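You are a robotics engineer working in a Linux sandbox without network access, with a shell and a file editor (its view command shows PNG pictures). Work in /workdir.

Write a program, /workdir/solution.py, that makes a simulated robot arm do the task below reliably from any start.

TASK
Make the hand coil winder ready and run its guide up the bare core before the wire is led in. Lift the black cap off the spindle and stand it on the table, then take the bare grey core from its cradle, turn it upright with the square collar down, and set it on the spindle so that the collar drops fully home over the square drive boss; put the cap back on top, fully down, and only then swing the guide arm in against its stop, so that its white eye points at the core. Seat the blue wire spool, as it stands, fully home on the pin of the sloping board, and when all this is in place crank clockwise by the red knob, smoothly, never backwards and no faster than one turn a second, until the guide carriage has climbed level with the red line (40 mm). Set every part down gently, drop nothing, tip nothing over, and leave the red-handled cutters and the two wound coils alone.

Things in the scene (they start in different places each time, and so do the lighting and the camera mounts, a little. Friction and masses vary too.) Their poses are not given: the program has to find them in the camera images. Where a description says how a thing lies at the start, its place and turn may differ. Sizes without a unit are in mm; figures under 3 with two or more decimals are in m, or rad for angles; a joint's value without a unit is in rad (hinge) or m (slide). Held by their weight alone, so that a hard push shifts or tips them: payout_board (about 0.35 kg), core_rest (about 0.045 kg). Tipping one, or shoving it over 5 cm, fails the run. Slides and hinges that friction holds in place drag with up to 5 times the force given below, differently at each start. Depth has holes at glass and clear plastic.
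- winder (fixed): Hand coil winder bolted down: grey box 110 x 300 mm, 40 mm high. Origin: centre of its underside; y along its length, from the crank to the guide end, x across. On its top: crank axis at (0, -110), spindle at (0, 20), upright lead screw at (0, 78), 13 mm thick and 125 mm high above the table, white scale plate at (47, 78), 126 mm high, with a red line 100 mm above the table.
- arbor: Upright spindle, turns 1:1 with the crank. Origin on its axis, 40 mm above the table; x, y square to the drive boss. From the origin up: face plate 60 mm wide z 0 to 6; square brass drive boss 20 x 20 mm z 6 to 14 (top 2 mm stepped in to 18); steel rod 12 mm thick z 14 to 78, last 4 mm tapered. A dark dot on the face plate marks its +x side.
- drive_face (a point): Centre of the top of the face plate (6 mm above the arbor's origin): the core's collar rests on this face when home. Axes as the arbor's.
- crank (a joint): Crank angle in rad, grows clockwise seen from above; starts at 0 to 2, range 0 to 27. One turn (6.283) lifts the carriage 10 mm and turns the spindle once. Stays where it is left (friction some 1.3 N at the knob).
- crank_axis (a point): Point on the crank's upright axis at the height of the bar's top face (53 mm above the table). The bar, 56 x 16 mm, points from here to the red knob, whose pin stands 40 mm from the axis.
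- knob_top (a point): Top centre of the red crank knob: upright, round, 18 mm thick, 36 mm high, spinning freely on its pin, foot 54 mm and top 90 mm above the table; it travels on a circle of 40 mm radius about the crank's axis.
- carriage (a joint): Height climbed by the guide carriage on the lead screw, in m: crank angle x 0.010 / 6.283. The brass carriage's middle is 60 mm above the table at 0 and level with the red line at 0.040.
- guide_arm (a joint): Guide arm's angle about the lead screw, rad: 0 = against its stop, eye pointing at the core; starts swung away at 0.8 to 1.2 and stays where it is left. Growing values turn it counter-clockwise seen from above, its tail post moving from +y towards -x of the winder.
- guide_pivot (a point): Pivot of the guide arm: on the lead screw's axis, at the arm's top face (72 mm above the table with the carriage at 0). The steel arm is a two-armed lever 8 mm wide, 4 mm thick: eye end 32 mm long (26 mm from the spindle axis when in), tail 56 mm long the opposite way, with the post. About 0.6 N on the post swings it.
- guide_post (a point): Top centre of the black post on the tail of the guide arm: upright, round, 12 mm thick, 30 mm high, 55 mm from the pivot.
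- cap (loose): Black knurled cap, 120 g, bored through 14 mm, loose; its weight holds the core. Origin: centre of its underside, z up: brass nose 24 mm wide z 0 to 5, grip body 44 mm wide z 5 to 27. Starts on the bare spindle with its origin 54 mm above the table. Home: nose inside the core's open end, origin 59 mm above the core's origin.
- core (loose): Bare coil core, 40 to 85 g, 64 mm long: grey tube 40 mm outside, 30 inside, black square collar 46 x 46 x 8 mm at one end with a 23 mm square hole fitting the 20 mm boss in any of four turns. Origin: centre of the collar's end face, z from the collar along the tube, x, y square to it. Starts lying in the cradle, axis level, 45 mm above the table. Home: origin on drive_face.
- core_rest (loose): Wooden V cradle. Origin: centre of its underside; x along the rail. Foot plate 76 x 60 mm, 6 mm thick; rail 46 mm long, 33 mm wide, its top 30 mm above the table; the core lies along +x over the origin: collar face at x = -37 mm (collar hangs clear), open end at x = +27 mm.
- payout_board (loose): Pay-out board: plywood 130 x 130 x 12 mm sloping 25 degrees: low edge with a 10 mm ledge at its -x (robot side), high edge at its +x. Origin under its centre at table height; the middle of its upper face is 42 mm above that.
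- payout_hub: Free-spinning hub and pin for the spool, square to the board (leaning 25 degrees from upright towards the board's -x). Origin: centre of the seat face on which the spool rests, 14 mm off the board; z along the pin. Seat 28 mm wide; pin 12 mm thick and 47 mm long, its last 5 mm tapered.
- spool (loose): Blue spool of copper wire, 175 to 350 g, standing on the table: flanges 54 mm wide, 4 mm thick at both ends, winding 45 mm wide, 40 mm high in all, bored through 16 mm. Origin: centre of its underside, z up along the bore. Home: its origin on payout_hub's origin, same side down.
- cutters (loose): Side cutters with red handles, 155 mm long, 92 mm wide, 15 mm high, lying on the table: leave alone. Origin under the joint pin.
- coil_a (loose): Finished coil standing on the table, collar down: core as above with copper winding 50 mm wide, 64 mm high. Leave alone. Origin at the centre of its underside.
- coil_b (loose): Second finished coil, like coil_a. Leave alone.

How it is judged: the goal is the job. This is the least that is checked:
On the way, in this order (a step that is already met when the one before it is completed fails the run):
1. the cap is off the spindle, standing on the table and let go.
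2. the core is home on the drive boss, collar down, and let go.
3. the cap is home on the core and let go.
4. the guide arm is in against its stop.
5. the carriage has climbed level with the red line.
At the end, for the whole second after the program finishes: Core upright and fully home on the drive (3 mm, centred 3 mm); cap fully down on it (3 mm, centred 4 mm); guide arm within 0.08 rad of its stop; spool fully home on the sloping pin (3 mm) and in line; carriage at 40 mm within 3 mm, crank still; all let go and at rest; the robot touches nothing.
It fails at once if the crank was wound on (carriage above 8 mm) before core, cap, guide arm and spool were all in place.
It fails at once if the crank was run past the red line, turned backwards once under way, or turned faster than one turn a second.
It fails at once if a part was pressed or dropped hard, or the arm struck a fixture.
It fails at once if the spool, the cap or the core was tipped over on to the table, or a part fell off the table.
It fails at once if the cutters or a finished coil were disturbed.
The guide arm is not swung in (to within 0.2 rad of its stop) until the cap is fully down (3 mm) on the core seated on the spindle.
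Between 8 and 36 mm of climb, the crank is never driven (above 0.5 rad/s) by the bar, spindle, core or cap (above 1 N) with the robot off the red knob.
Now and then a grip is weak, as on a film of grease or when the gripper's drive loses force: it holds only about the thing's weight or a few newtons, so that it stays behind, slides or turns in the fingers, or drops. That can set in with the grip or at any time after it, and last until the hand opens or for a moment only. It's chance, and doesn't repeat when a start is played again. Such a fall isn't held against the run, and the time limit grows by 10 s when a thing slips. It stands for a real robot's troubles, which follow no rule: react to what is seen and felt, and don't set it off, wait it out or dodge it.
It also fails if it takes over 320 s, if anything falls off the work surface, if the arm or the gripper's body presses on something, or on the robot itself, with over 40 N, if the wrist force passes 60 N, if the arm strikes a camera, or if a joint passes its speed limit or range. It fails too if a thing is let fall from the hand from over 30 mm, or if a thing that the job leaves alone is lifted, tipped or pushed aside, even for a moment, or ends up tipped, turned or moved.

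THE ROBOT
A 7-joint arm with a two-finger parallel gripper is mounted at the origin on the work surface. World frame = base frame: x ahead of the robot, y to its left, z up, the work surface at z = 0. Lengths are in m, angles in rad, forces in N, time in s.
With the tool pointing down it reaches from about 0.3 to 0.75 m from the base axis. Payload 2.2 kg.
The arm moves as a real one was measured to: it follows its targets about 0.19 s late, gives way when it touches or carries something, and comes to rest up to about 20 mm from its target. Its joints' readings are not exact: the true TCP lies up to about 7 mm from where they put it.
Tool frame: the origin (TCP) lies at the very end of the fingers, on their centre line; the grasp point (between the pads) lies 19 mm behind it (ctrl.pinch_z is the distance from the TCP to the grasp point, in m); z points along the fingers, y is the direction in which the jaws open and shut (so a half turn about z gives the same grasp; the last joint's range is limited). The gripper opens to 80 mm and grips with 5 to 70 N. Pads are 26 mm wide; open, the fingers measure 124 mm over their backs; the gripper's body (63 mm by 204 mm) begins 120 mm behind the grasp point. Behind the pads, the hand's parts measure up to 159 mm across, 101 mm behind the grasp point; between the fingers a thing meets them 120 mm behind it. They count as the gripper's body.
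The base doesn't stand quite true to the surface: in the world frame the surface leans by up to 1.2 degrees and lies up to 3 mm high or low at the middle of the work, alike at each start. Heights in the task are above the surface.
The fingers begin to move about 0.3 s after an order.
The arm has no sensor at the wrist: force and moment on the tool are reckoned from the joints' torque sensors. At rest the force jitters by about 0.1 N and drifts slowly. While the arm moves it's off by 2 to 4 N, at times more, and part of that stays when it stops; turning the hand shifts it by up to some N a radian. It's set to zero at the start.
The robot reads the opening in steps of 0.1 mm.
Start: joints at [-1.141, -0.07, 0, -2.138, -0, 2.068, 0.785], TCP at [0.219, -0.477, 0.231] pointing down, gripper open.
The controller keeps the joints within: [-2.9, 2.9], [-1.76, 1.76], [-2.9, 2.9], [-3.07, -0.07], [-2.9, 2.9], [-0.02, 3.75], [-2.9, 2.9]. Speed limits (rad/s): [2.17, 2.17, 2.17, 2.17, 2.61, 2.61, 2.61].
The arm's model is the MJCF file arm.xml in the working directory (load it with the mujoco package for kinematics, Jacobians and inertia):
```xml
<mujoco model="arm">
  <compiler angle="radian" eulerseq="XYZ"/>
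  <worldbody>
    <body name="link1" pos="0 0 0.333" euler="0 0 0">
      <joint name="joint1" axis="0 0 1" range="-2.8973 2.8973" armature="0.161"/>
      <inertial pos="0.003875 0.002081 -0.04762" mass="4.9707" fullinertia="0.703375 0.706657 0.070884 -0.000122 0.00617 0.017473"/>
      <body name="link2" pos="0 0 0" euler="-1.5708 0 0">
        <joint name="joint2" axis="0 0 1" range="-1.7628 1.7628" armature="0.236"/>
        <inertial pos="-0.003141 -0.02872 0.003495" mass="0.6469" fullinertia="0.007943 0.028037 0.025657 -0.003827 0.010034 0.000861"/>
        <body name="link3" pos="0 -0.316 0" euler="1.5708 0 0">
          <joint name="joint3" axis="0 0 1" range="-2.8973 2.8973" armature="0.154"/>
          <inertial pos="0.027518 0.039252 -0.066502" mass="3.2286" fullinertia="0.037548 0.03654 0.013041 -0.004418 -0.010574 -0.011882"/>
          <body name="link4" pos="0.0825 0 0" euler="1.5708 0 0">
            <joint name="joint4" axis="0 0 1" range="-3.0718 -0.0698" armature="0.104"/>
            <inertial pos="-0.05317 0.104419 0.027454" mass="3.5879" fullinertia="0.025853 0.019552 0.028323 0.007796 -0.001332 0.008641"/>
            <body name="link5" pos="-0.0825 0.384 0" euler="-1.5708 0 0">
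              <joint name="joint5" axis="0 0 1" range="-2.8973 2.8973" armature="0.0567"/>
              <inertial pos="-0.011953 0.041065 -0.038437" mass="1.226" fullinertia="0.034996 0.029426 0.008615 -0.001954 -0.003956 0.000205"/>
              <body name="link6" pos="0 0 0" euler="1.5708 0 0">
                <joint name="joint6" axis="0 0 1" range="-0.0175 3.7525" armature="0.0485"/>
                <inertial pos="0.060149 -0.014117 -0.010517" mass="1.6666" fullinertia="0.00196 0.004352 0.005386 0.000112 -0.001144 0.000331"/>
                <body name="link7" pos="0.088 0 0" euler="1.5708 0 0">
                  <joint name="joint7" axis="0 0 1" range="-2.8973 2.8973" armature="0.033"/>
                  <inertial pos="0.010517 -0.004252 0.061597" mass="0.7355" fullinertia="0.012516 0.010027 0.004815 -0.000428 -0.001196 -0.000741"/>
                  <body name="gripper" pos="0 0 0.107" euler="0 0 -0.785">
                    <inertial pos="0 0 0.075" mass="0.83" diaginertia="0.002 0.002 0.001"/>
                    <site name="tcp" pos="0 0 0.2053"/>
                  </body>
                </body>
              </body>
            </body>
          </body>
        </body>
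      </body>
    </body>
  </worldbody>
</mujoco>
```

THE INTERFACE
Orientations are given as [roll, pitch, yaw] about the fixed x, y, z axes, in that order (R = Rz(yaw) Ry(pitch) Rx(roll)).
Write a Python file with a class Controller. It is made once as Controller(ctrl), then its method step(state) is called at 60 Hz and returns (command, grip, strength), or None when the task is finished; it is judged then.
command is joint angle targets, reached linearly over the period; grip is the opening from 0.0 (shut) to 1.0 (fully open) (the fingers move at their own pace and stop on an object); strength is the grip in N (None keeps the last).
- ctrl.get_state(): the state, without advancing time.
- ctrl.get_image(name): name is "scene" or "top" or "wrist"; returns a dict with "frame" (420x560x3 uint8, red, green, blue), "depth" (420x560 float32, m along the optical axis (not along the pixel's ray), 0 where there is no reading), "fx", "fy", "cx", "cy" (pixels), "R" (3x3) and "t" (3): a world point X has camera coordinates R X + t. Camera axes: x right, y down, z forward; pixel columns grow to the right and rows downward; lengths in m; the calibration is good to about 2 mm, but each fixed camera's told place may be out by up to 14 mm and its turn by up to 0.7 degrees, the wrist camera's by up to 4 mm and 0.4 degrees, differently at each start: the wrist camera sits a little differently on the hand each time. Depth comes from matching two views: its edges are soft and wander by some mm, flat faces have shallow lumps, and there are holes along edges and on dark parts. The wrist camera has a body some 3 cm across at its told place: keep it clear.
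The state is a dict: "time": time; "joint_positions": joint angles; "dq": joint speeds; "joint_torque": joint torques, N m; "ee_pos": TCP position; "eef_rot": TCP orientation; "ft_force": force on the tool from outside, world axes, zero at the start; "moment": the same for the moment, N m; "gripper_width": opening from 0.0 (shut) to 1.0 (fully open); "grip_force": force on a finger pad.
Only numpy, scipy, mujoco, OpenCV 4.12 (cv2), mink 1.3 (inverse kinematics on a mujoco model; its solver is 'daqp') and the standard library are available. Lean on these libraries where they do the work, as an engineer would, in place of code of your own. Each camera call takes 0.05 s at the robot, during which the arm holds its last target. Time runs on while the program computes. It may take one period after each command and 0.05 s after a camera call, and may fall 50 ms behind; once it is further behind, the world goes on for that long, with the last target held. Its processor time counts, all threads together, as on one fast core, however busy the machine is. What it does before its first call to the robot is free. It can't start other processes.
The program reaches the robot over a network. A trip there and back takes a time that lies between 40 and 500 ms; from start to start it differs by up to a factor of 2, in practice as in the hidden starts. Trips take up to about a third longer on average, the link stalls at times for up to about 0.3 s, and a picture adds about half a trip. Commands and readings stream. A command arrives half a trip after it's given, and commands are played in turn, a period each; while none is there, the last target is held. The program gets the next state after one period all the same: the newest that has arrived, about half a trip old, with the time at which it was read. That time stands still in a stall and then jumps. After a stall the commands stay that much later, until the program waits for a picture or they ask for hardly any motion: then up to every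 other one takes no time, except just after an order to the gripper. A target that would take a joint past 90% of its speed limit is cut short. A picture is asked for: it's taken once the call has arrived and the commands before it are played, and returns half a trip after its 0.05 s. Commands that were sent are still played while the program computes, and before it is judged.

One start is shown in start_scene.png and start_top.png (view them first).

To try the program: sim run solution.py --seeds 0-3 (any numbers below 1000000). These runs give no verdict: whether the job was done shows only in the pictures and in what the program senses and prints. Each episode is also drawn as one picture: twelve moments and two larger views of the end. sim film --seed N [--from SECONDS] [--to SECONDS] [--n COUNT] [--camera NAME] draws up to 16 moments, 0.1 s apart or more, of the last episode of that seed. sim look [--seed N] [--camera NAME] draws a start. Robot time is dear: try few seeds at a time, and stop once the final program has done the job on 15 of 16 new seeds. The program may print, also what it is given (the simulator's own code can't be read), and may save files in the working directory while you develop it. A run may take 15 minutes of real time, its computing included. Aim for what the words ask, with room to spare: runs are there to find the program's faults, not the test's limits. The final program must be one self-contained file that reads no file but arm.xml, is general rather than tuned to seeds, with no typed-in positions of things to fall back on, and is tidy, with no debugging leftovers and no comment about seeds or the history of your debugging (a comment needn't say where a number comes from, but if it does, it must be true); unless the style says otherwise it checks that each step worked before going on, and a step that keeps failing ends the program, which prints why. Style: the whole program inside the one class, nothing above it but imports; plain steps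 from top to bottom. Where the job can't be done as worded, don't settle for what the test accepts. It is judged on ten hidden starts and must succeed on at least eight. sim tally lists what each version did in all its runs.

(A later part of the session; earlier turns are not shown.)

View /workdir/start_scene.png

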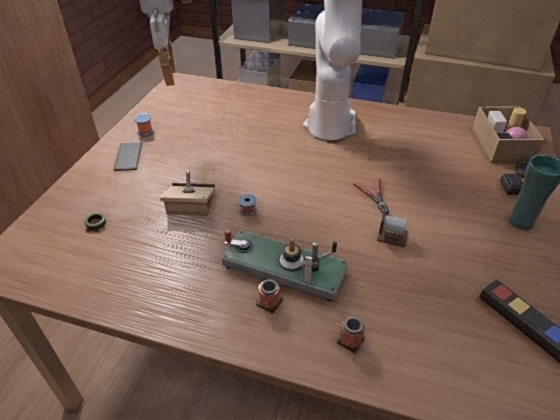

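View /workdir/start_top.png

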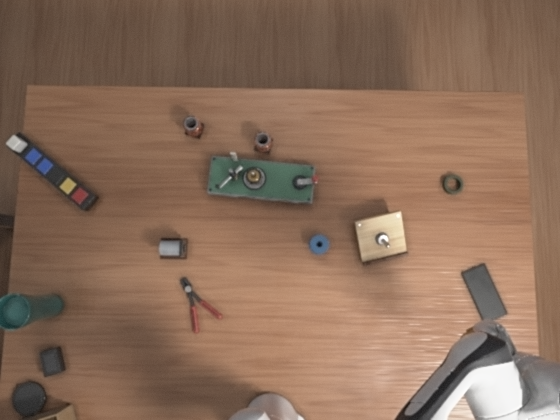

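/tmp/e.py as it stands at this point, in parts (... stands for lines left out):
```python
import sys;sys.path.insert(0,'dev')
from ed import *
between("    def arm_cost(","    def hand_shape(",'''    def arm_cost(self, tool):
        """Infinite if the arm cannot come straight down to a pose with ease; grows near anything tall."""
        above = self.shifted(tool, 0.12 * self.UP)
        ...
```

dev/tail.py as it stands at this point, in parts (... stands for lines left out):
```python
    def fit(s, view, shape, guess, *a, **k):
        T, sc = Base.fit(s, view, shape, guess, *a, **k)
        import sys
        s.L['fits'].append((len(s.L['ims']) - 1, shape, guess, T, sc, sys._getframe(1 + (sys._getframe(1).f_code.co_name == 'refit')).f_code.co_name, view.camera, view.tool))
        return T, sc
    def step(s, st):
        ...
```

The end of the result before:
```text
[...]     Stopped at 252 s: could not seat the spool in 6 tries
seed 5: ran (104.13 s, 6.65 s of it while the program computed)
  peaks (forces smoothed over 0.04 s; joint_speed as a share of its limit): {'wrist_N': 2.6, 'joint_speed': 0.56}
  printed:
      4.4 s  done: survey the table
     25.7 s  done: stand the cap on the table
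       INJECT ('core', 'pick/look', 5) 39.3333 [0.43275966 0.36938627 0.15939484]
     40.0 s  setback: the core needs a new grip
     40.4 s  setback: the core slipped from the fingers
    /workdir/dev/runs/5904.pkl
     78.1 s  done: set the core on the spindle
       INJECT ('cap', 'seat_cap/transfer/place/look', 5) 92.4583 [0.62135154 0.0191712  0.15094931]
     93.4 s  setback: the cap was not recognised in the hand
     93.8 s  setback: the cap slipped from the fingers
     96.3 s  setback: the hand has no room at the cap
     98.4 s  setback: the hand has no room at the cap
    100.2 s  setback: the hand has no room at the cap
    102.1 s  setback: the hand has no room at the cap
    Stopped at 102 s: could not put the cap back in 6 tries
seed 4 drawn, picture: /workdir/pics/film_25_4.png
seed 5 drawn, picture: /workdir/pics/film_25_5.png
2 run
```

```bash
cd /workdir; python dev/v.py 20529 fip 43 120; cp dev/m2.png dev/a.png; cp dev/pl.png dev/b.png; python dev/v.py 51865 ti 42 80; cp dev/m2.png dev/c.png;  python dev/v.py 51865 ti 184 200; cp dev/m2.png dev/d.png; python dev/v.py 5904 ti 92 99; python dev/sum.py 20529; python -c "
import cv2,numpy as np
cv2.imwrite('dev/c.png',np.vstack([cv2.imread(f) for f in('dev/c.png','dev/d.png','dev/m2.png')]))"
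```

View /workdir/dev/a.png

View /workdir/dev/b.png

View /workdir/dev/c.png

```text
12  46.4 CORE   recognise  sc 0.37 [642.5  46.5  96.1] [ 0.995 -0.088  0.038] yaw 1.482 
14  53.3 CORE   recognise  sc 0.75 [ 434.8 -122.4   22.7] [ 0.92   0.389 -0.042] yaw 1.972 
15  57.2 CORE   pick       sc 0.75 [ 440.1 -117.8   22.7] [ 0.919  0.395 -0.021] yaw 1.977 
16  64.4 CORE   fit_hold   sc 0.55 [ 436.1 -111.1  176.8] [ 0.931  0.366 -0.004] yaw 1.946 ('hand', array([-25.8,  -1.8,  11.2]), array([ 0.74 ,  0.031, -0.672]))
17  68.5 CORE   fit_hold   sc 0.49 [583.4  30.9 134.5] [-0.013  0.029  0.999] yaw -2.697 ('hand', array([-25.9,  -2.6,  10.7]), array([ 0.739,  0.046, -0.672]))
17  68.5 WINDER fit_winder sc 0.77 [595.1 -15.6  -1.9] [-0.014  0.03   0.999] yaw -0.112 
17  68.5 ARBOR  fit_arbor  sc 0.67 [596.8   5.6  43.5] [-0.014  0.03   0.999] yaw -1.144 
18  94.5 CORE   fit_hold   sc 0.54 [596.    3.6 125.2] [-0.047  0.134  0.99 ] yaw -2.615 ('hand', array([-35.1,  -4. ,  15.4]), array([ 0.811,  0.057, -0.582]))
19  97.5 CORE   fit_hold   sc 0.57 [582.8  33.9 129.7] [-0.017  0.018  1.   ] yaw -2.735 ('hand', array([-34.6,  -3.3,  16. ]), array([ 0.804,  0.049, -0.592]))
19  97.5 WINDER fit_winder sc 0.69 [594.6 -16.   -2.1] [-0.011  0.031  0.999] yaw -0.101 
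19  97.5 ARBOR  fit_arbor  sc 0.66 [596.2   5.5  43.3] [-0.011  0.031  0.999] yaw -1.135 
20 117.0 CORE   fit_hold   sc 0.65 [598.1   5.2  43.5] [-0.026  0.002  1.   ] yaw -2.717 ('hand', array([-33.5,  -1.1,  17.9]), array([ 0.792,  0.02 , -0.61 ]))
21 120.0 CORE   transfer   sc 0.73 [597.7   6.2  42.3] [-0.014  0.034  0.999] yaw -2.765 
21 120.0 WINDER fit_winder sc 0.57 [594.7 -15.2  -2.7] [-0.013  0.032  0.999] yaw -0.117 
12  43.5 CORE   fit_hold   sc 0.25 [591.7  98.9 131.1] [-0.003 -0.003  1.   ] yaw -2.590 ('hand', array([-30.9,  -0.4,  10.6]), array([ 0.732,  0.006, -0.682]))
13  46.5 CORE   recognise  sc 0.30 [498.3 122.8  13.3] [-0.89  -0.455  0.032] yaw -1.097 
15  54.7 CORE   recognise  sc 0.36 [442.9  87.6  15.8] [ 0.747  0.663 -0.042] yaw 2.295 
17  62.4 CORE   recognise  sc 0.72 [438.6  85.4  17.9] [ 0.763  0.644 -0.053] yaw 2.273 
18  64.4 CORE   recognise  sc 0.71 [438.3  85.7  17.9] [ 0.769  0.636 -0.056] yaw 2.263 
19  68.1 CORE   pick       sc 0.69 [436.   84.9  16. ] [ 0.766  0.64  -0.052] yaw 2.268 
20  75.6 CORE   fit_hold   sc 0.71 [431.8  86.7 176.7] [ 0.768  0.639 -0.053] yaw 2.266 ('hand', array([-37.6,  -0.3,  -2.7]), array([ 0.964,  0.001, -0.267]))
21  77.2 CORE   fit_hold   sc 0.72 [431.1  86.6 176.8] [ 0.768  0.638 -0.055] yaw 2.265 ('hand', array([-37.7,  -0.3,  -2.8]), array([ 0.964,  0.002, -0.266]))
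43 184.5 SPOOL  fit_hold   sc 0.61 [431.  -40.8 144.9] [-0.032  0.02   0.999] yaw -0.010 ('hand', array([ 7.7, -0.2, 10.5]), array([-0.26 ,  0.003, -0.966]))
22  93.3 CAP    fit_hold   sc 0.22 [616.8   6.4 111.3] [0.386 0.758 0.526] yaw -0.440 ('hand', array([-12.8,  -1.5,  29.5]), array([ 0.834,  0.068, -0.548]))
23  96.3 CAP    recognise  sc 0.69 [609.9 -12.3  66.4] [ 0.027 -0.019 -0.999] yaw 0.002 
24  98.4 CAP    recognise  sc 0.70 [610.3 -12.8  66.4] [ 0.031 -0.018 -0.999] yaw 0.001 
== 20529 241
 grips [(13, 'cap', (40.2), (35.0)), (36, 'core', (37.3), (3.1)), (60, 'core', (36.5), (34.9)), (129, 'cap', (40.5), (35.0)), (180, 'spool', (46.9), (55.0)), (208, None, (14.9), (1.4)), (228, None, (14.9), (30.0))]
 cup 169 q margin 0.45 min scores {'CAP': 0.71, 'CORE': 0.37, 'SPOOL': 0.55, 'WINDER': 0.57, 'ARBOR': 0.66, 'CRANK': 0.44, 'GUIDE': 0.69, 'PAYOUT': 0.74, 'PADS': 0.56}
  CORE [ 1.1  0.2 -0.4]  CAP [-0.2  0.3  0.6]  guide 1.006 1.5  guide -0.011 1.6  SPOOL [-2.1 -0.8  0.1]  guide -0.011 1.4  guide -0.006 20.3  guide -0.003 39.7
  wiggles [80, 88, 104, 112]
  crank end 25.11 back 1.234 vmax 2.41 r [38.3 42.1]
```

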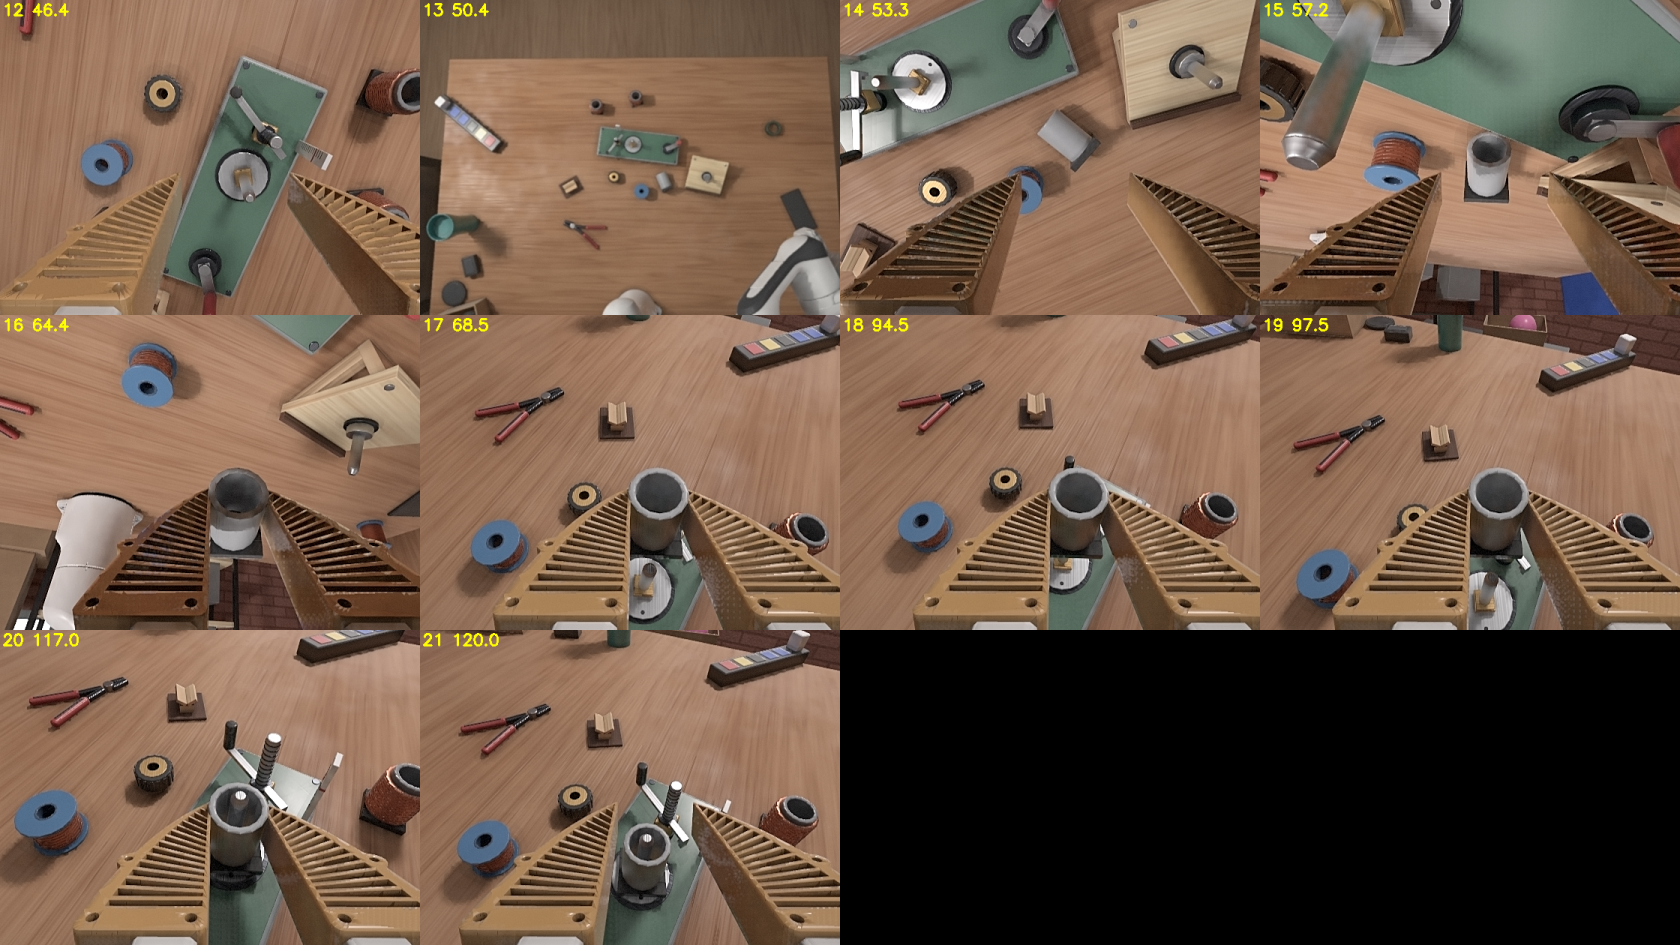

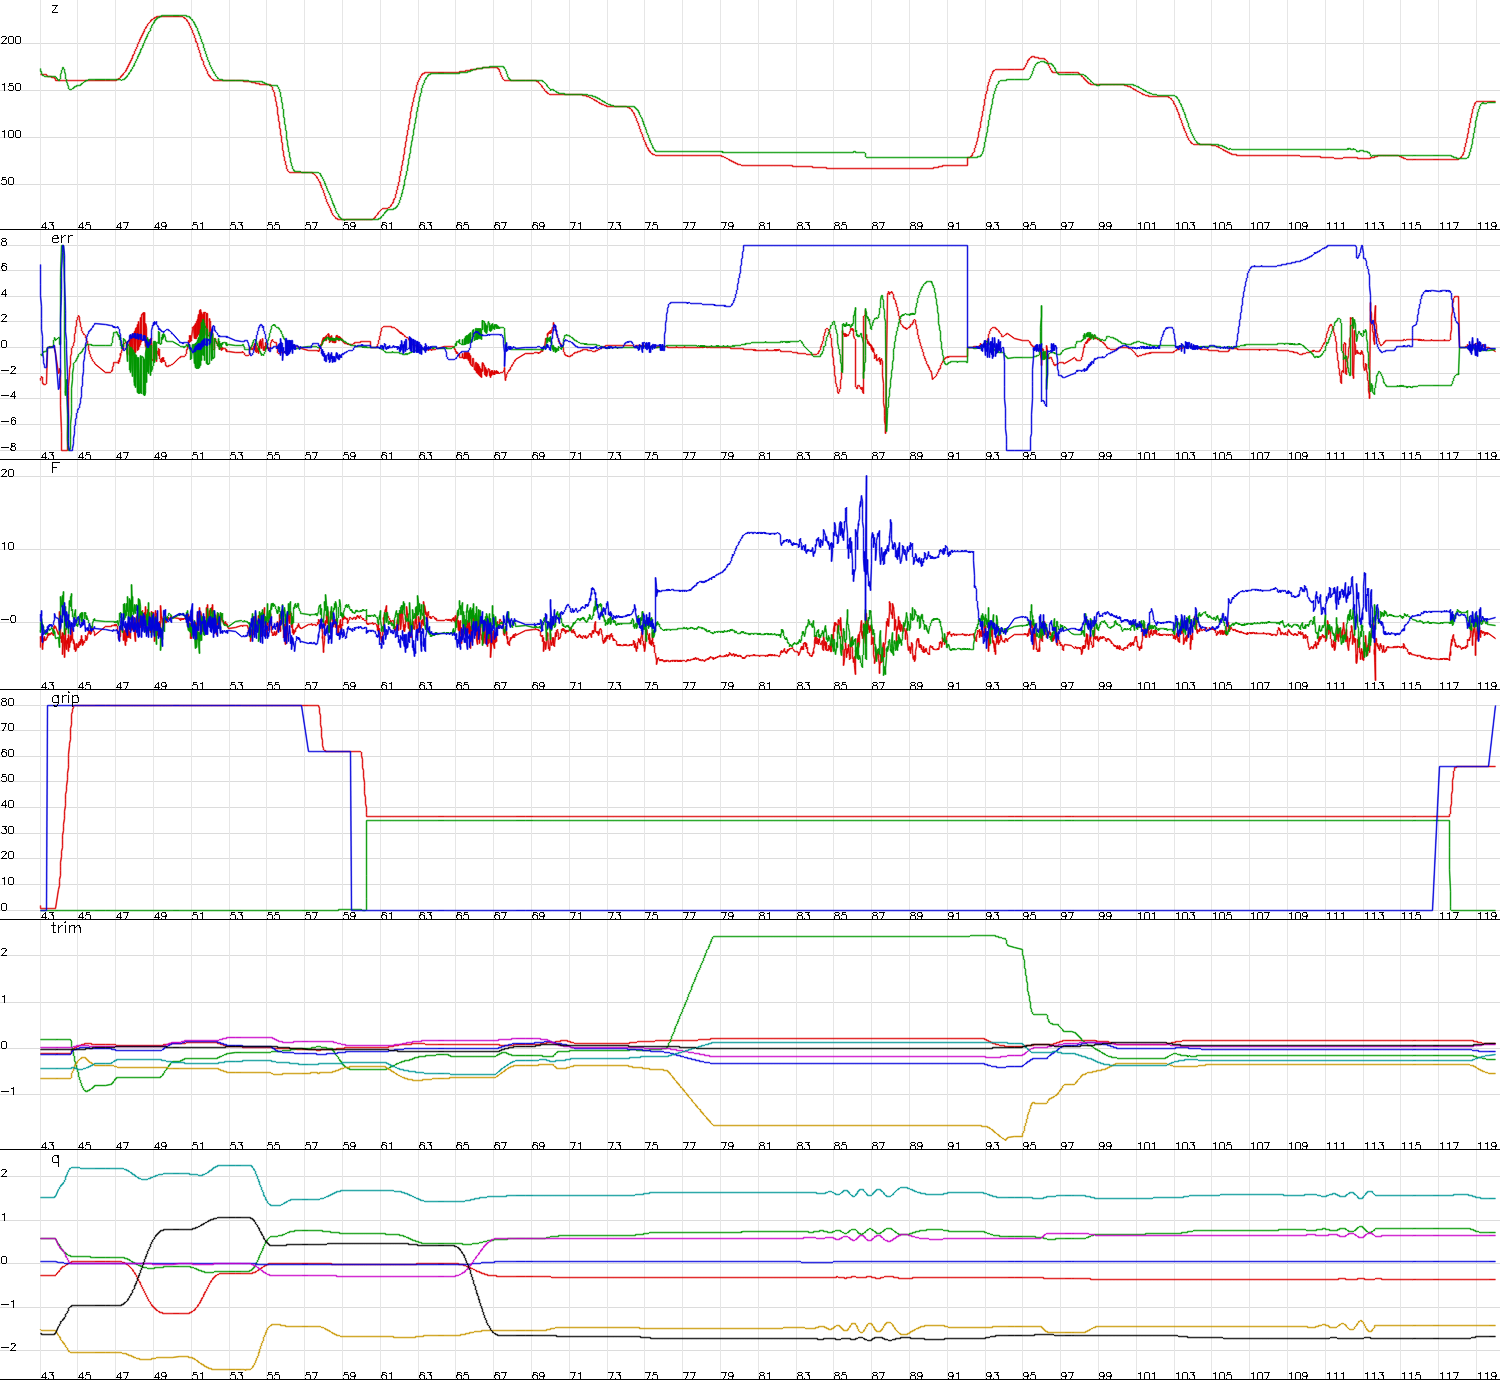

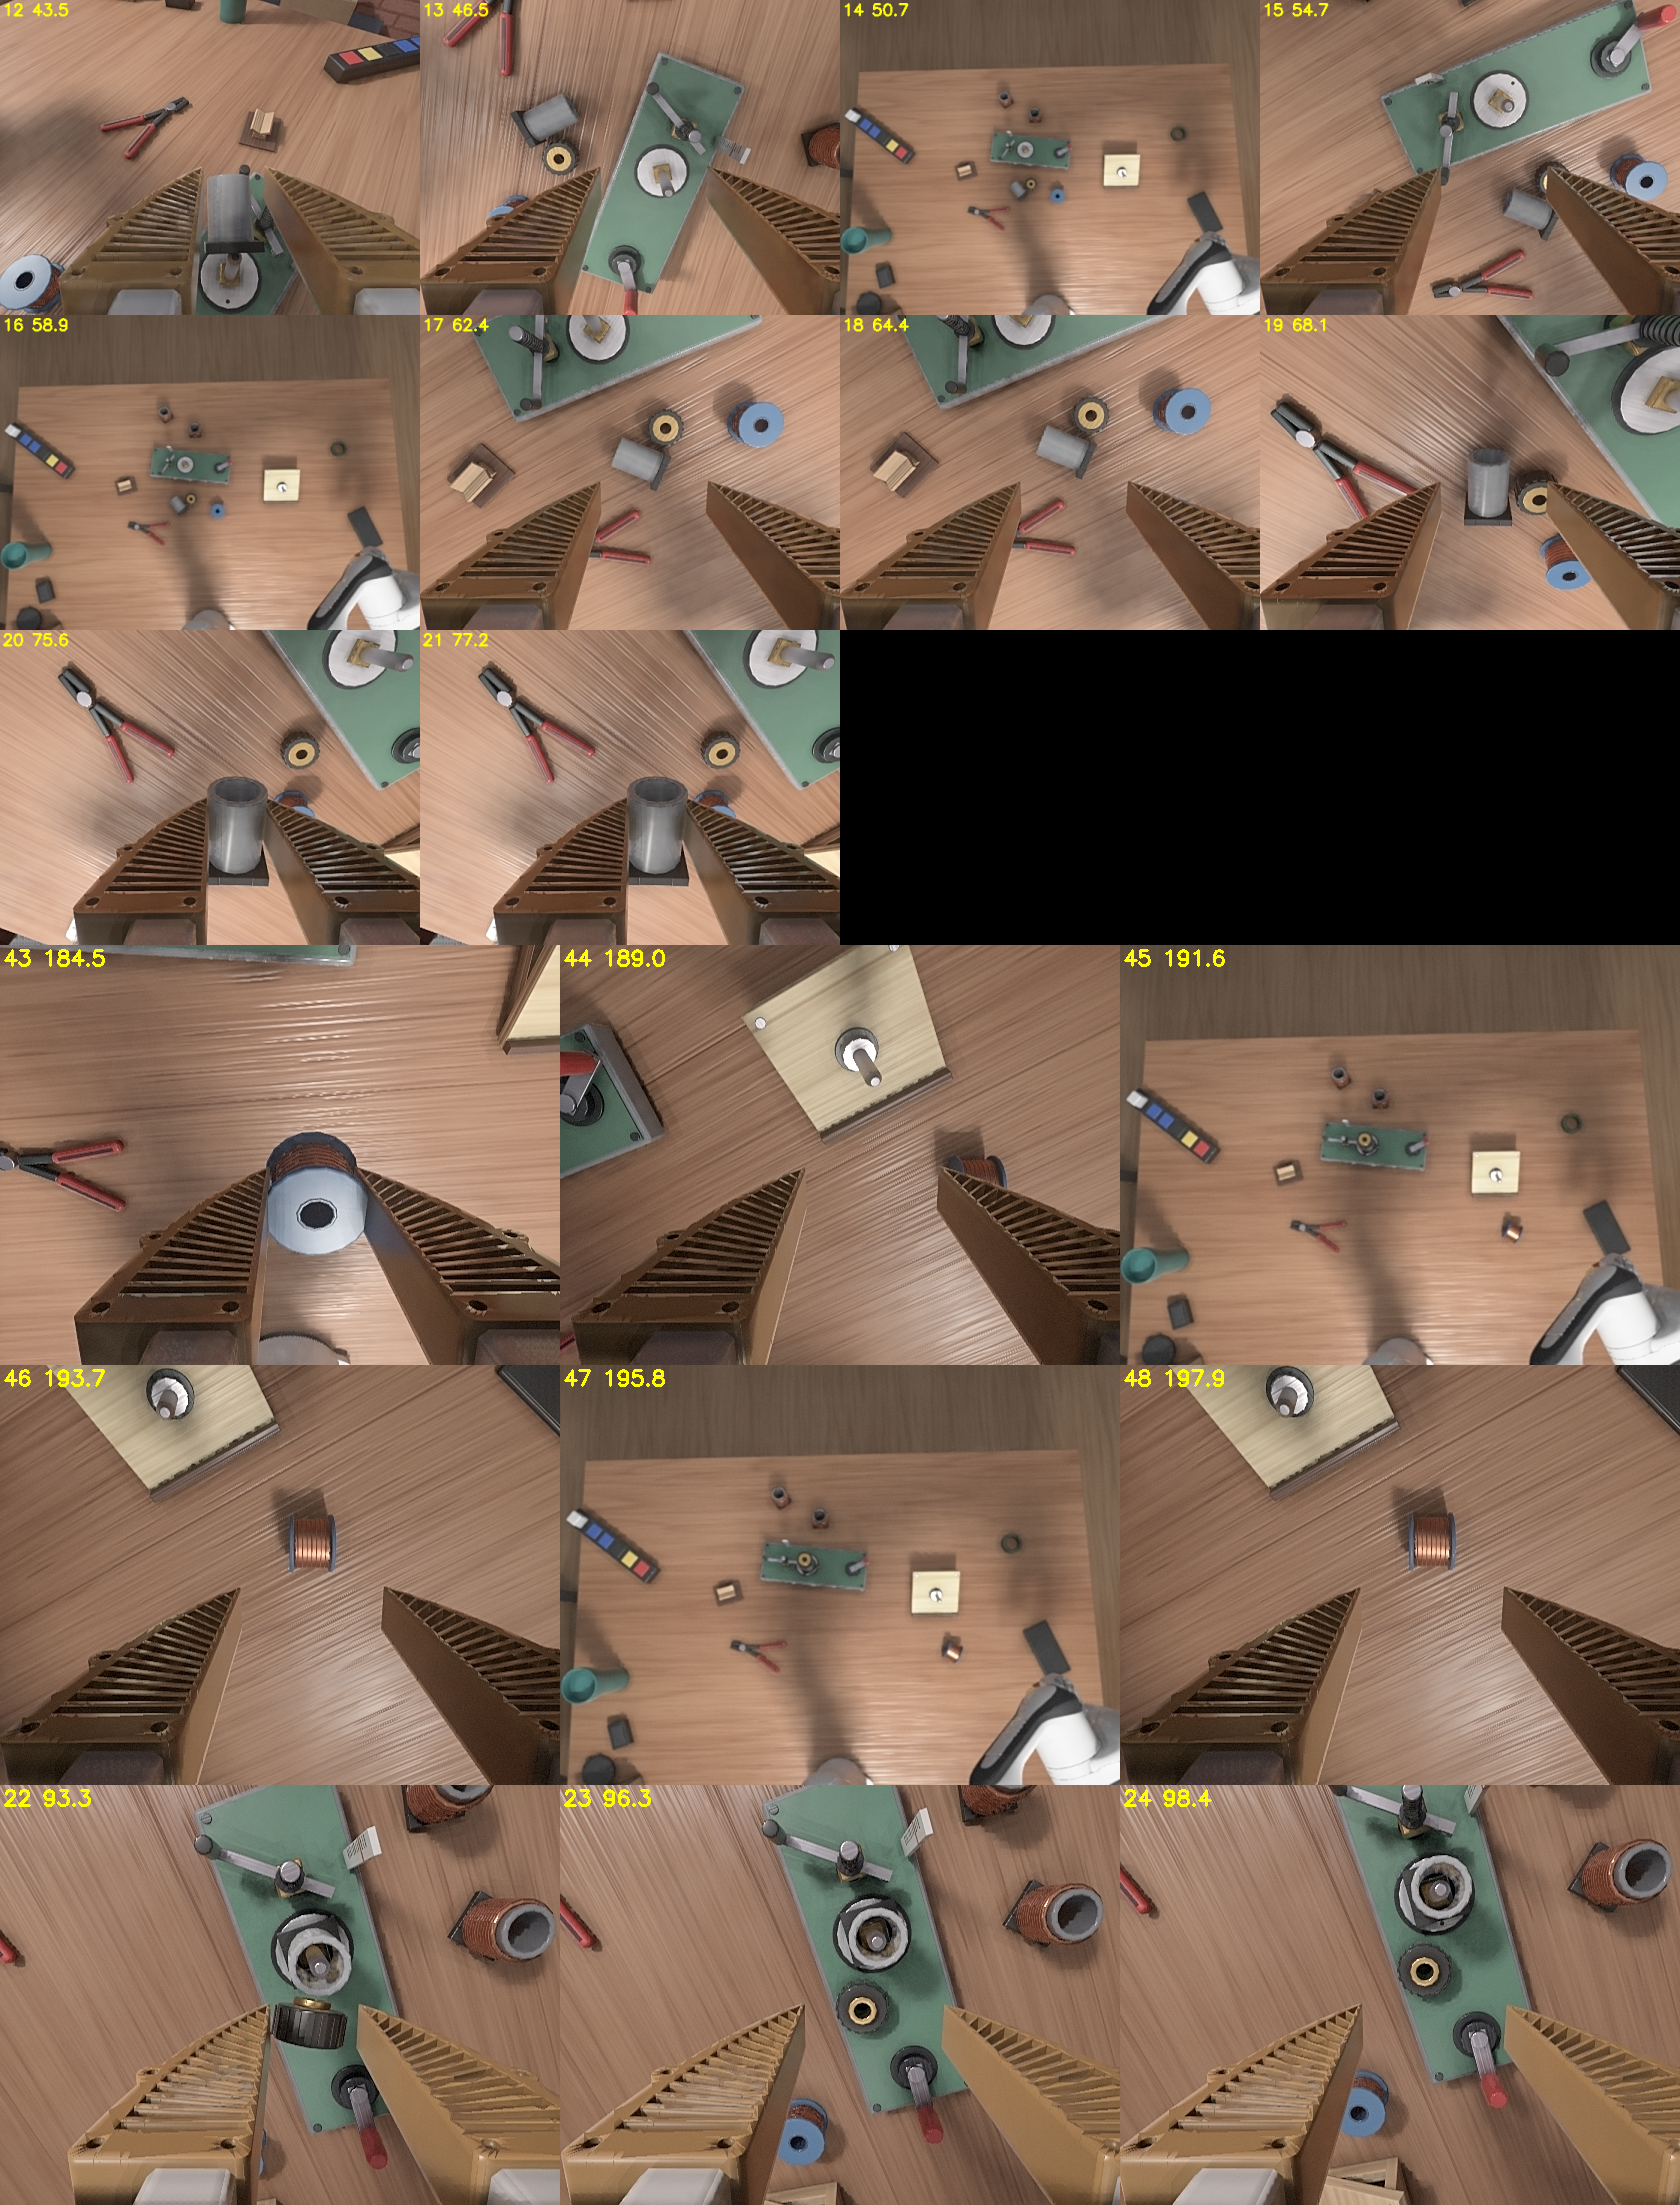

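```bash
cd /workdir; cat > /tmp/e.py <<'E'
import sys;sys.path.insert(0,'dev')
from ed import *
between("    def fit_hold(","    def drive_face(",'''    def fit_hold(self, view):
        """Measure how the part sits in the hand; returns how far its base has moved there."""
        part, before = self.held, view.tool @ self.hold
        near = self.local(view.tool, view.things)
        near = view.things[(abs(near[:, 1]) < part.width / 2) & (np.linalg.norm(near + (0, 0, 0.015), axis=1) < 0.06)]
        near = near[::len(near) // 300 + 1]
        if len(near) < 50:
            raise self.Setback(f"the {part.name} is not seen in the hand")

        # It may have slid along the pads, or swung about the line between them.
        pinch = view.tool @ self.pose((0, 0, -self.ctrl.pinch_z))
        swung = [pinch @ self.pose((0, 0, 0.005), (0, turn, 0)) @ np.linalg.inv(pinch) @ before for turn in np.arange(-1.8, 1.81, 0.225)]
        pose, score = self.best_fit(view, part.shape, [before, self.search(view, part.shape, before, 0.012, view.tool[:3, 1])])
        if score < 0.62 or np.abs(pose - before).max() > 0.06:
            guesses = sorted((self.align(part.shape, guess, near) for guess in swung), key=lambda entry: -entry[1])
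            pose, score = self.best_fit(view, part.shape, [pose] + [guess for guess, _ in guesses[:3]])
        if score < 0.35:
            raise self.Setback(f"the {part.name} was not recognised in the hand")
        self.hold = np.linalg.inv(view.tool) @ pose
        return np.linalg.norm(pose[:3, 3] - before[:3, 3])

    def best_fit(self, view, shape, guesses):
        """Fit a part from each guess; the pose that best suits both edges and depth, and its score."""
        fits = [self.fit(view, shape, guess, 0.005, 0.1, 0.2, reaches=(6, 4, 3, 2, 2)) for guess in guesses]
        return max(((pose, score * min(1, self.cover(view, shape, pose) / 0.55)) for pose, score in fits), key=lambda entry: entry[1])

''')
between("    def spot_stray(","    def calibrate_wrist(",'''    def spot_stray(self, top, part):
        """The place, nearest to where the part was lost, at which something new has turned up."""
        points = top.points + self.top_error
        new = (top.height - self.first_top.height > 0.013) & (top.height < 0.13)
        for other in (self.cap, self.core, self.spool):
            if other is not part:
                new &= np.linalg.norm(points[..., :2] - other.at[:2], axis=2) > 0.032
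        labels, count = ndimage.label(ndimage.binary_opening(ndimage.binary_closing(new), iterations=2))
        places = [points[new & (labels == label)].mean(0) for label in range(1, count + 1)]
        places = [place for place in places if 0.25 < np.hypot(*place[:2]) < 0.8]
        if not places:
            raise self.Setback(f"the {part.name} is nowhere within reach")
        return min(places, key=lambda place: np.linalg.norm(place - part.at))

    def recognise(self, view, part):
        """The part's pose, standing, upside down or lying, if it is near its last known place."""
        loose = view.raised & (np.linalg.norm(view.points[..., :2] - part.at[:2], axis=2) < 0.18)
        points = view.points[loose]
        known = [(self.WINDER, self.winder), (self.CRANK, self.crank_frame()), (self.PAYOUT, self.hub)]
        known += [(other.shape, other.seat) for other in (self.cap, self.core) if other is not part and other.seat is not None]
        gaps = [self.distance(self.filled(shape), self.local(pose, points)) for shape, pose in known]
        loose[loose] = (np.min(gaps, axis=0) > 0.007) & (self.bystanders.query(points[:, :2], distance_upper_bound=0.012)[0] > 0.012)
        labels, count = ndimage.label(ndimage.binary_closing(loose, iterations=2))
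        sizes = np.bincount(labels[loose], minlength=count + 1)
        blobs = [loose & (labels == label) for label in range(1, count + 1) if sizes[label] > 400]
        blobs = [blob for blob in blobs if view.height[blob].max() > 0.02]
        blobs.sort(key=lambda blob: np.linalg.norm(view.points[blob].mean(0)[:2] - part.at[:2]))

        best, best_score = None, 0.48
        for blob in blobs[:4]:
            guesses = sorted(self.ways_to_lie(view, part, blob), key=lambda entry: -entry[1])
            pose, score = self.best_fit(view, part.shape, [self.search(view, part.shape, guess, 0.006, view.up) for guess, _ in guesses[:4]])
            if score > best_score:
                best, best_score = pose, score
            if score > 0.6:
                break
        return best

    def ways_to_lie(self, view, part, blob):
        """Rough poses of the part under the top of a blob, each with its agreement in depth."""
        points, heights = view.points[blob], view.height[blob]
        tall = np.percentile(heights, 95)
        crown = np.median(points[heights > tall - 0.009], axis=0)
        top = self.frame(crown + view.up * (tall - (crown - view.table) @ view.up), view.up, (1, 0, 0))
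        ways = [(spin, 0, part.length / 2) for spin in ((0, 0.52, 1.05) if part is self.core else (0,))]
        ways += [(spin, np.pi, depth) for spin, _, depth in ways if part is not self.spool]
        ways += [(spin, np.pi / 2, part.width / 2) for spin in np.arange(0, 2 * np.pi, np.pi / 8)]
        for spin, tip, depth in ways:
            guess = top @ self.pose((0, 0, -depth), (0, 0, spin)) @ self.pose(turn=(tip, 0, 0)) @ self.pose((0, 0, -part.length / 2))
            yield self.align(part.shape, guess, points[::len(points) // 300 + 1])

''')
between("    def grasps(","    def can_stand(",'''    def grasps(self, part, pose):
        """Hand poses on the part, with costs.

        A lying part is taken aslant, so that it can be turned upright. One that is hemmed in or
        upside down is taken as it can be, and put on free table for a better grip.
        """
        lying = abs(pose[2, 2]) < 0.7
        if lying:
            height, leans = part.grip[1], [0.85, 0.94, 1.02, -0.85, -0.94, 1.3, -1.3, 1.57, -1.57]
        elif pose[2, 2] > 0:
            height, leans = part.grip[0], [part.lean, part.lean + 0.25, part.lean - 0.25]
        else:
            height, leans = part.length - part.grip[0], [2.3, -2.3, 2.55, -2.55, np.pi]
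        up = self.local(pose, pose[:3, 3] + self.UP)
        for rank, lean in enumerate(leans):
            for spin in np.linspace(0, 2 * np.pi, 24, endpoint=False) + np.arctan2(-up[1], -up[0]):
                tool = (pose @ self.pose((0, 0, height), (0, 0, spin)) @ self.pose(turn=(0, -lean, 0))
                        @ self.pose((0, 0, -self.ctrl.pinch_z), (np.pi, 0, 0)))
                tip = (tool[:3, 3] - self.view.table) @ self.view.up - 0.013 * abs(tool[2, 0]) - self.floor(pose)
                roll = abs(tool[2, 1]) * lying
                if roll < 0.3:
                    yield self.shifted(tool, max(0, 0.004 - tip) * self.UP), rank + 5 * (1.1 < abs(lean) < 2 or lean > 3) + 8 * roll

    def floor(self, pose):
        """The height above the table of the flat surface under a pose."""
        x, y, z = self.local(self.winder, pose[:3, 3])
        return 0.040 if abs(x) < 0.055 and abs(y) < 0.150 and z > 0.03 else 0.0

''')
between("    def set_down(","    def place(",'''    def set_down(self):
        """Stand the held part on the table; failing that, lay it or leave it upside down there."""
        part, spot = self.held, self.free_spot()
        if self.can_stand():
            rest = np.eye(4)
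        elif self.hold[2, 2] > 0.9:
            rest = self.pose((0, 0, part.length), (np.pi, 0, 0))
        else:
            hand = self.hold[2, :3] * (-1, -1, 0)
            rest = self.pose((0, 0, part.shape[:, 4].max() / 2)) @ np.linalg.inv(self.frame((0, 0, part.length / 2), hand, self.UP))
        return (yield from self.place(lambda view: self.level(view or self.view, self.pose(spot)), 0.0, rest=rest))

''')
between("    def choose(","        best, least = None",'''    def choose(self, options, opening, part, pose):
        """The cheapest of some hand poses that the arm can reach and that has room round it."""
        cloud = self.view.things[::6]
        cloud = cloud[(cloud - self.view.table) @ self.view.up > self.floor(pose) + 0.004]
        for place in [pose] + ([self.view.tool @ self.hold] if self.held is not None else []):
            cloud = cloud[self.distance(self.filled(part.shape), self.local(place, cloud)) > 0.007]
        cloud = np.vstack([cloud, self.posts(), self.tall])
        cloud = cloud[np.linalg.norm(cloud - pose[:3, 3], axis=1) < 0.15 + 2 * cloud[:, 2]]
        hand = self.hand_shape(opening)

        ranked = []
        for tool, cost in options:
            last = self.posture(tool)[6]
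            if tool[2, 2] > -0.45 or abs(last) > 2.75 or (tool @ self.mount)[2, 3] < 0.07:
                continue
            near = self.local(tool, cloud)
            near = np.vstack([near, near[near[:, 2] < -0.1] + (0, 0, 0.035), near[near[:, 2] < -0.1] + (0, 0, 0.07)])
            room = np.partition(self.distance(hand, near), 2)[2]
            if room > -0.002:
                outward = tool[:2, 2] @ tool[:2, 3] / np.linalg.norm(tool[:2, 3])
                cost += max(0, 0.018 - room) / 0.003 + 2 * (1 + tool[2, 2]) + 8 * max(0, outward - 0.2)
                ranked.append((cost + 0.5 * abs(last - self.path[-1][6]) + 3 * max(0, abs(last) - 2), tool))
''')
edit("    def hand_shape(","""    def posts(self):
        \"\"\"Points on the thin upright things, which depth pictures tend to miss.\"\"\"
        knob = self.local(self.winder, self.world(self.crank_frame(), (0.040, 0, 0)))
        posts = [(self.winder, 0, 0.020, 0.118), (self.winder, 0, 0.078, 0.125), (self.winder, 0.047, 0.074, 0.126),
                 (self.winder, 0.047, 0.082, 0.126), (self.winder, *knob[:2], 0.090), (self.hub, 0, 0, 0.047)]
        return np.vstack([self.world(base, [(x + dx, y + dy, top - down) for down in np.arange(0, 0.05, 0.006)
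                                            for dx, dy in ((0.006, 0), (-0.006, 0), (0, 0.006), (0, -0.006))])
                          for base, x, y, top in posts])

    def hand_shape(""",
"""        opening = min(part.width + 0.022, self.STROKE)
        tool = self.choose(self.grasps(part, pose), opening, part, pose)
""","""        try:
            opening = part.width + 0.022
            tool = self.choose(self.grasps(part, pose), opening, part, pose)
        except self.Setback:
            opening = part.width + 0.008
            tool = self.choose(self.grasps(part, pose), opening, part, pose)
""",
"opening = min(part.width + 0.016, self.STROKE)","opening = part.width + 0.016",
"min(self.grip_width + 0.018, self.STROKE)","self.grip_width + 0.018",
"yield from self.rest(0.0006 if ledge else None)","yield from self.rest()",
"self.pose((-0.015, 0, 0), (np.pi, 0, 0))","self.pose((-0.04, 0, 0), (np.pi, 0, 0))",
"self.world(self.winder, (-0.02, 0.01, 0)), 0.18","self.world(self.winder, (0, 0.01, 0)), 0.18",
"(1 - (seat @ turn)[1, 2]))","(1 - (seat @ turn)[1, 2]) * (abs(rest[2, 2]) < 0.5))",
)
edit("sys._getframe(1 + (sys._getframe(1).f_code.co_name == 'refit'))","sys._getframe(1 + (sys._getframe(1).f_code.co_name in ('refit', 'best_fit')))",fn='dev/tail.py')
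E
python /tmp/e.py; cat > dev/t4.py <<'E'
from v import *
from scipy.spatial import cKDTree
def setup(k):
    L,c,view=load(k);F=list(fits(L,c).values());top=c.first_top=view(1);rough=c.winder=c.spot_winder(top);hub,co,sp,by=c.spot_loose_things(top)
    c.winder=[f for f in F if nm(c,f[1])=='WINDER'][0][3];e=c.top_error=c.winder[:3,3]-rough[:3,3];c.hub=c.shifted(hub,e);c.bystanders=cKDTree((by+e)[:,:2]);c.crank_angle=1.;c.fit_crank(view(2))
    c.tall=top.things[(top.things[:,1]>.5)&(top.things[:,2]>.1)];c.core.at,c.spool.at,c.cap.at=co+e,sp+e,c.world(c.winder,(0,.02,.07))
    return L,c,view,F
if __name__=='__main__':
  o=[]
  L,c,view,F=setup(20529)
  c.held=c.core
  f0=[f for f in F if f[0]==11][0];c.hold=np.linalg.inv(f0[7])@f0[3]
  for i in(16,17,18,19,20):
    w=view(i);t=time.process_time();m=c.fit_hold(w);print(i,m,c.hold[:3,3],c.hold[:3,2],c.match(w,c.CORE,w.tool@c.hold),c.cover(w,c.CORE,w.tool@c.hold),time.process_time()-t);o.append(tile(c,w,c.CORE,w.tool@c.hold,280))
  for i in(14,15):o.append(tile(c,view(i),c.CORE,[f for f in F if f[0]==i][0][3],280))
  for k,cases in((51865,[(13,'core'),(15,'core'),(17,'core'),(46,'spool')]),(5904,[(23,'cap')]),(20529,[(12,'core'),(14,'core')])):
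    L,c,view,F=setup(k)
    for i,n in cases:
        p=getattr(c,n);w=c.view=view(i);p.at=w.tool[:3,3];c.state=L['ims'][i][2];c.rebase();c.cap.seat=c.core.seat=None
        for f in F:
            if f[5]=='transfer' and f[0]<i:getattr(c,nm(c,f[1]).lower()).seat=f[3]
        t=time.process_time();T=c.recognise(w,p)
        if T is None:print(k,i,None);continue
        print(k,i,n,T[:3,3],T[:3,2],round(c.match(w,p.shape,T),2),round(c.cover(w,p.shape,T),2),round(time.process_time()-t,1),end=' ');o.append(tile(c,w,p.shape,T,280))
        for op in(.022,.008):
            t=time.process_time()
            try:tool=c.choose(c.grasps(p,T),p.width+op,p,T);print(op,'lean',round(np.arccos(-tool[:3,2]@T[:3,2]),2),tool[:3,2],round(time.process_time()-t,1));break
            except c.Setback as e:print(e)
  sheet(o,n=6)
  # false positives: look for each part where it is not
  L,c,view,F=setup(22960);bf=c.best_fit;sc=[]
  c.best_fit=lambda *a:(r:=bf(*a),sc.append(round(float(r[1]),2)))[0]
  for i in[f[0] for f in F if f[5] in('recognise','transfer')]+[2,31]:
    w=view(i);print(i,[nm(c,f[1]) for f in F if f[0]==i],end=' ')
    for p in(c.cap,c.core,c.spool):
        sc.clear();p.at=w.tool[:3,3];c.recognise(w,p);print(p.name,sc,end=' ')
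    print()
E
python dev/t4.py
```

View /workdir/dev/m.png

```text
16 0.012085893378053178 [-0.0313  0.0001  0.0197] [ 0.7584 -0.0003 -0.6518] 0.7137767393670779 0.6481545529343107 0.175247288
17 0.0003965323429228278 [-0.0316 -0.0002  0.0197] [ 0.7605  0.0047 -0.6493] 0.7301077688845236 0.6481961401453917 0.17966814100000006
18 0.00016139855811027584 [-0.0315 -0.0002  0.0196] [ 0.7606  0.0041 -0.6492] 0.7638524032769146 0.6351396264852036 0.17436896399999968
19 0.0001461103524820352 [-0.0314 -0.0002  0.0195] [ 0.7596  0.0053 -0.6504] 0.7218858835380754 0.6319396023566402 0.18216016299999982
20 0.0011565307708247409 [-0.0323 -0.0004  0.0189] [ 0.7757  0.0084 -0.631 ] 0.7158370049263322 0.5542894370314794 0.18389592600000038
51865 13 core [0.4384 0.0839 0.0162] [ 0.7689  0.637  -0.0549] 0.69 0.75 1.0 the hand has no room at the core
the hand has no room at the core
51865 15 core [0.4385 0.0851 0.0166] [ 0.765   0.6416 -0.0566] 0.69 0.62 0.5 the hand has no room at the core
0.008 lean 0.94 [-0.4862 -0.4078 -0.7729] 0.1
51865 17 core [0.4385 0.0854 0.018 ] [ 0.7647  0.6422 -0.0526] 0.72 0.69 0.5 the hand has no room at the core
0.008 lean 0.94 [-0.4836 -0.4061 -0.7754] 0.1
51865 46 spool [ 0.3659 -0.314   0.0269] [-0.461  -0.8873  0.0157] 0.52 0.7 0.6 0.022 lean 0.85 [ 0.2988  0.5751 -0.7615] 0.1
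5904 23 cap [ 0.61   -0.0122  0.0664] [ 0.0238 -0.0159 -0.9996] 0.7 0.81 0.5 0.022 lean 2.3 [-0.1301  0.7205 -0.6811] 0.2
20529 12 None
20529 14 core [ 0.4348 -0.1224  0.0228] [ 0.9202  0.389  -0.0429] 0.75 0.73 0.5 0.022 lean 0.94 [-0.5747 -0.2429 -0.7815] 0.2
3 ['CAP'] cap [0.77] core [0.52] spool [0.67] 
8 ['CAP'] cap [0.74] core [0.56, 0.06] spool [0.37, 0.04] 
9 ['CORE'] cap [0.22] core [0.76] spool [0.21] 
14 ['CORE', 'WINDER'] cap [0.09, 0.13, 0.05, 0.06] core [0.77] spool [0.14, 0.12, 0.04, 0.02] 
15 ['CAP'] cap [0.78] core [0.59, 0.75] spool [0.31, 0.15, 0.68] 
20 ['CAP', 'WINDER'] cap [0.77] core [0.5, 0.03] spool [0.37, 0.06] 
25 ['?'] cap [0.3] core [0.3] spool [0.77] 
30 ['?', 'PAYOUT'] cap [0.33, 0.1] core [0.25, 0.06] spool [0.18, 0.07] 
2 ['WINDER', 'CRANK'] cap [0.79] core [0.57] spool [0.58] 
31 ['WINDER', 'GUIDE', 'CRANK'] cap [0.78] core [0.52, 0.04] spool [0.48, 0.06]
```

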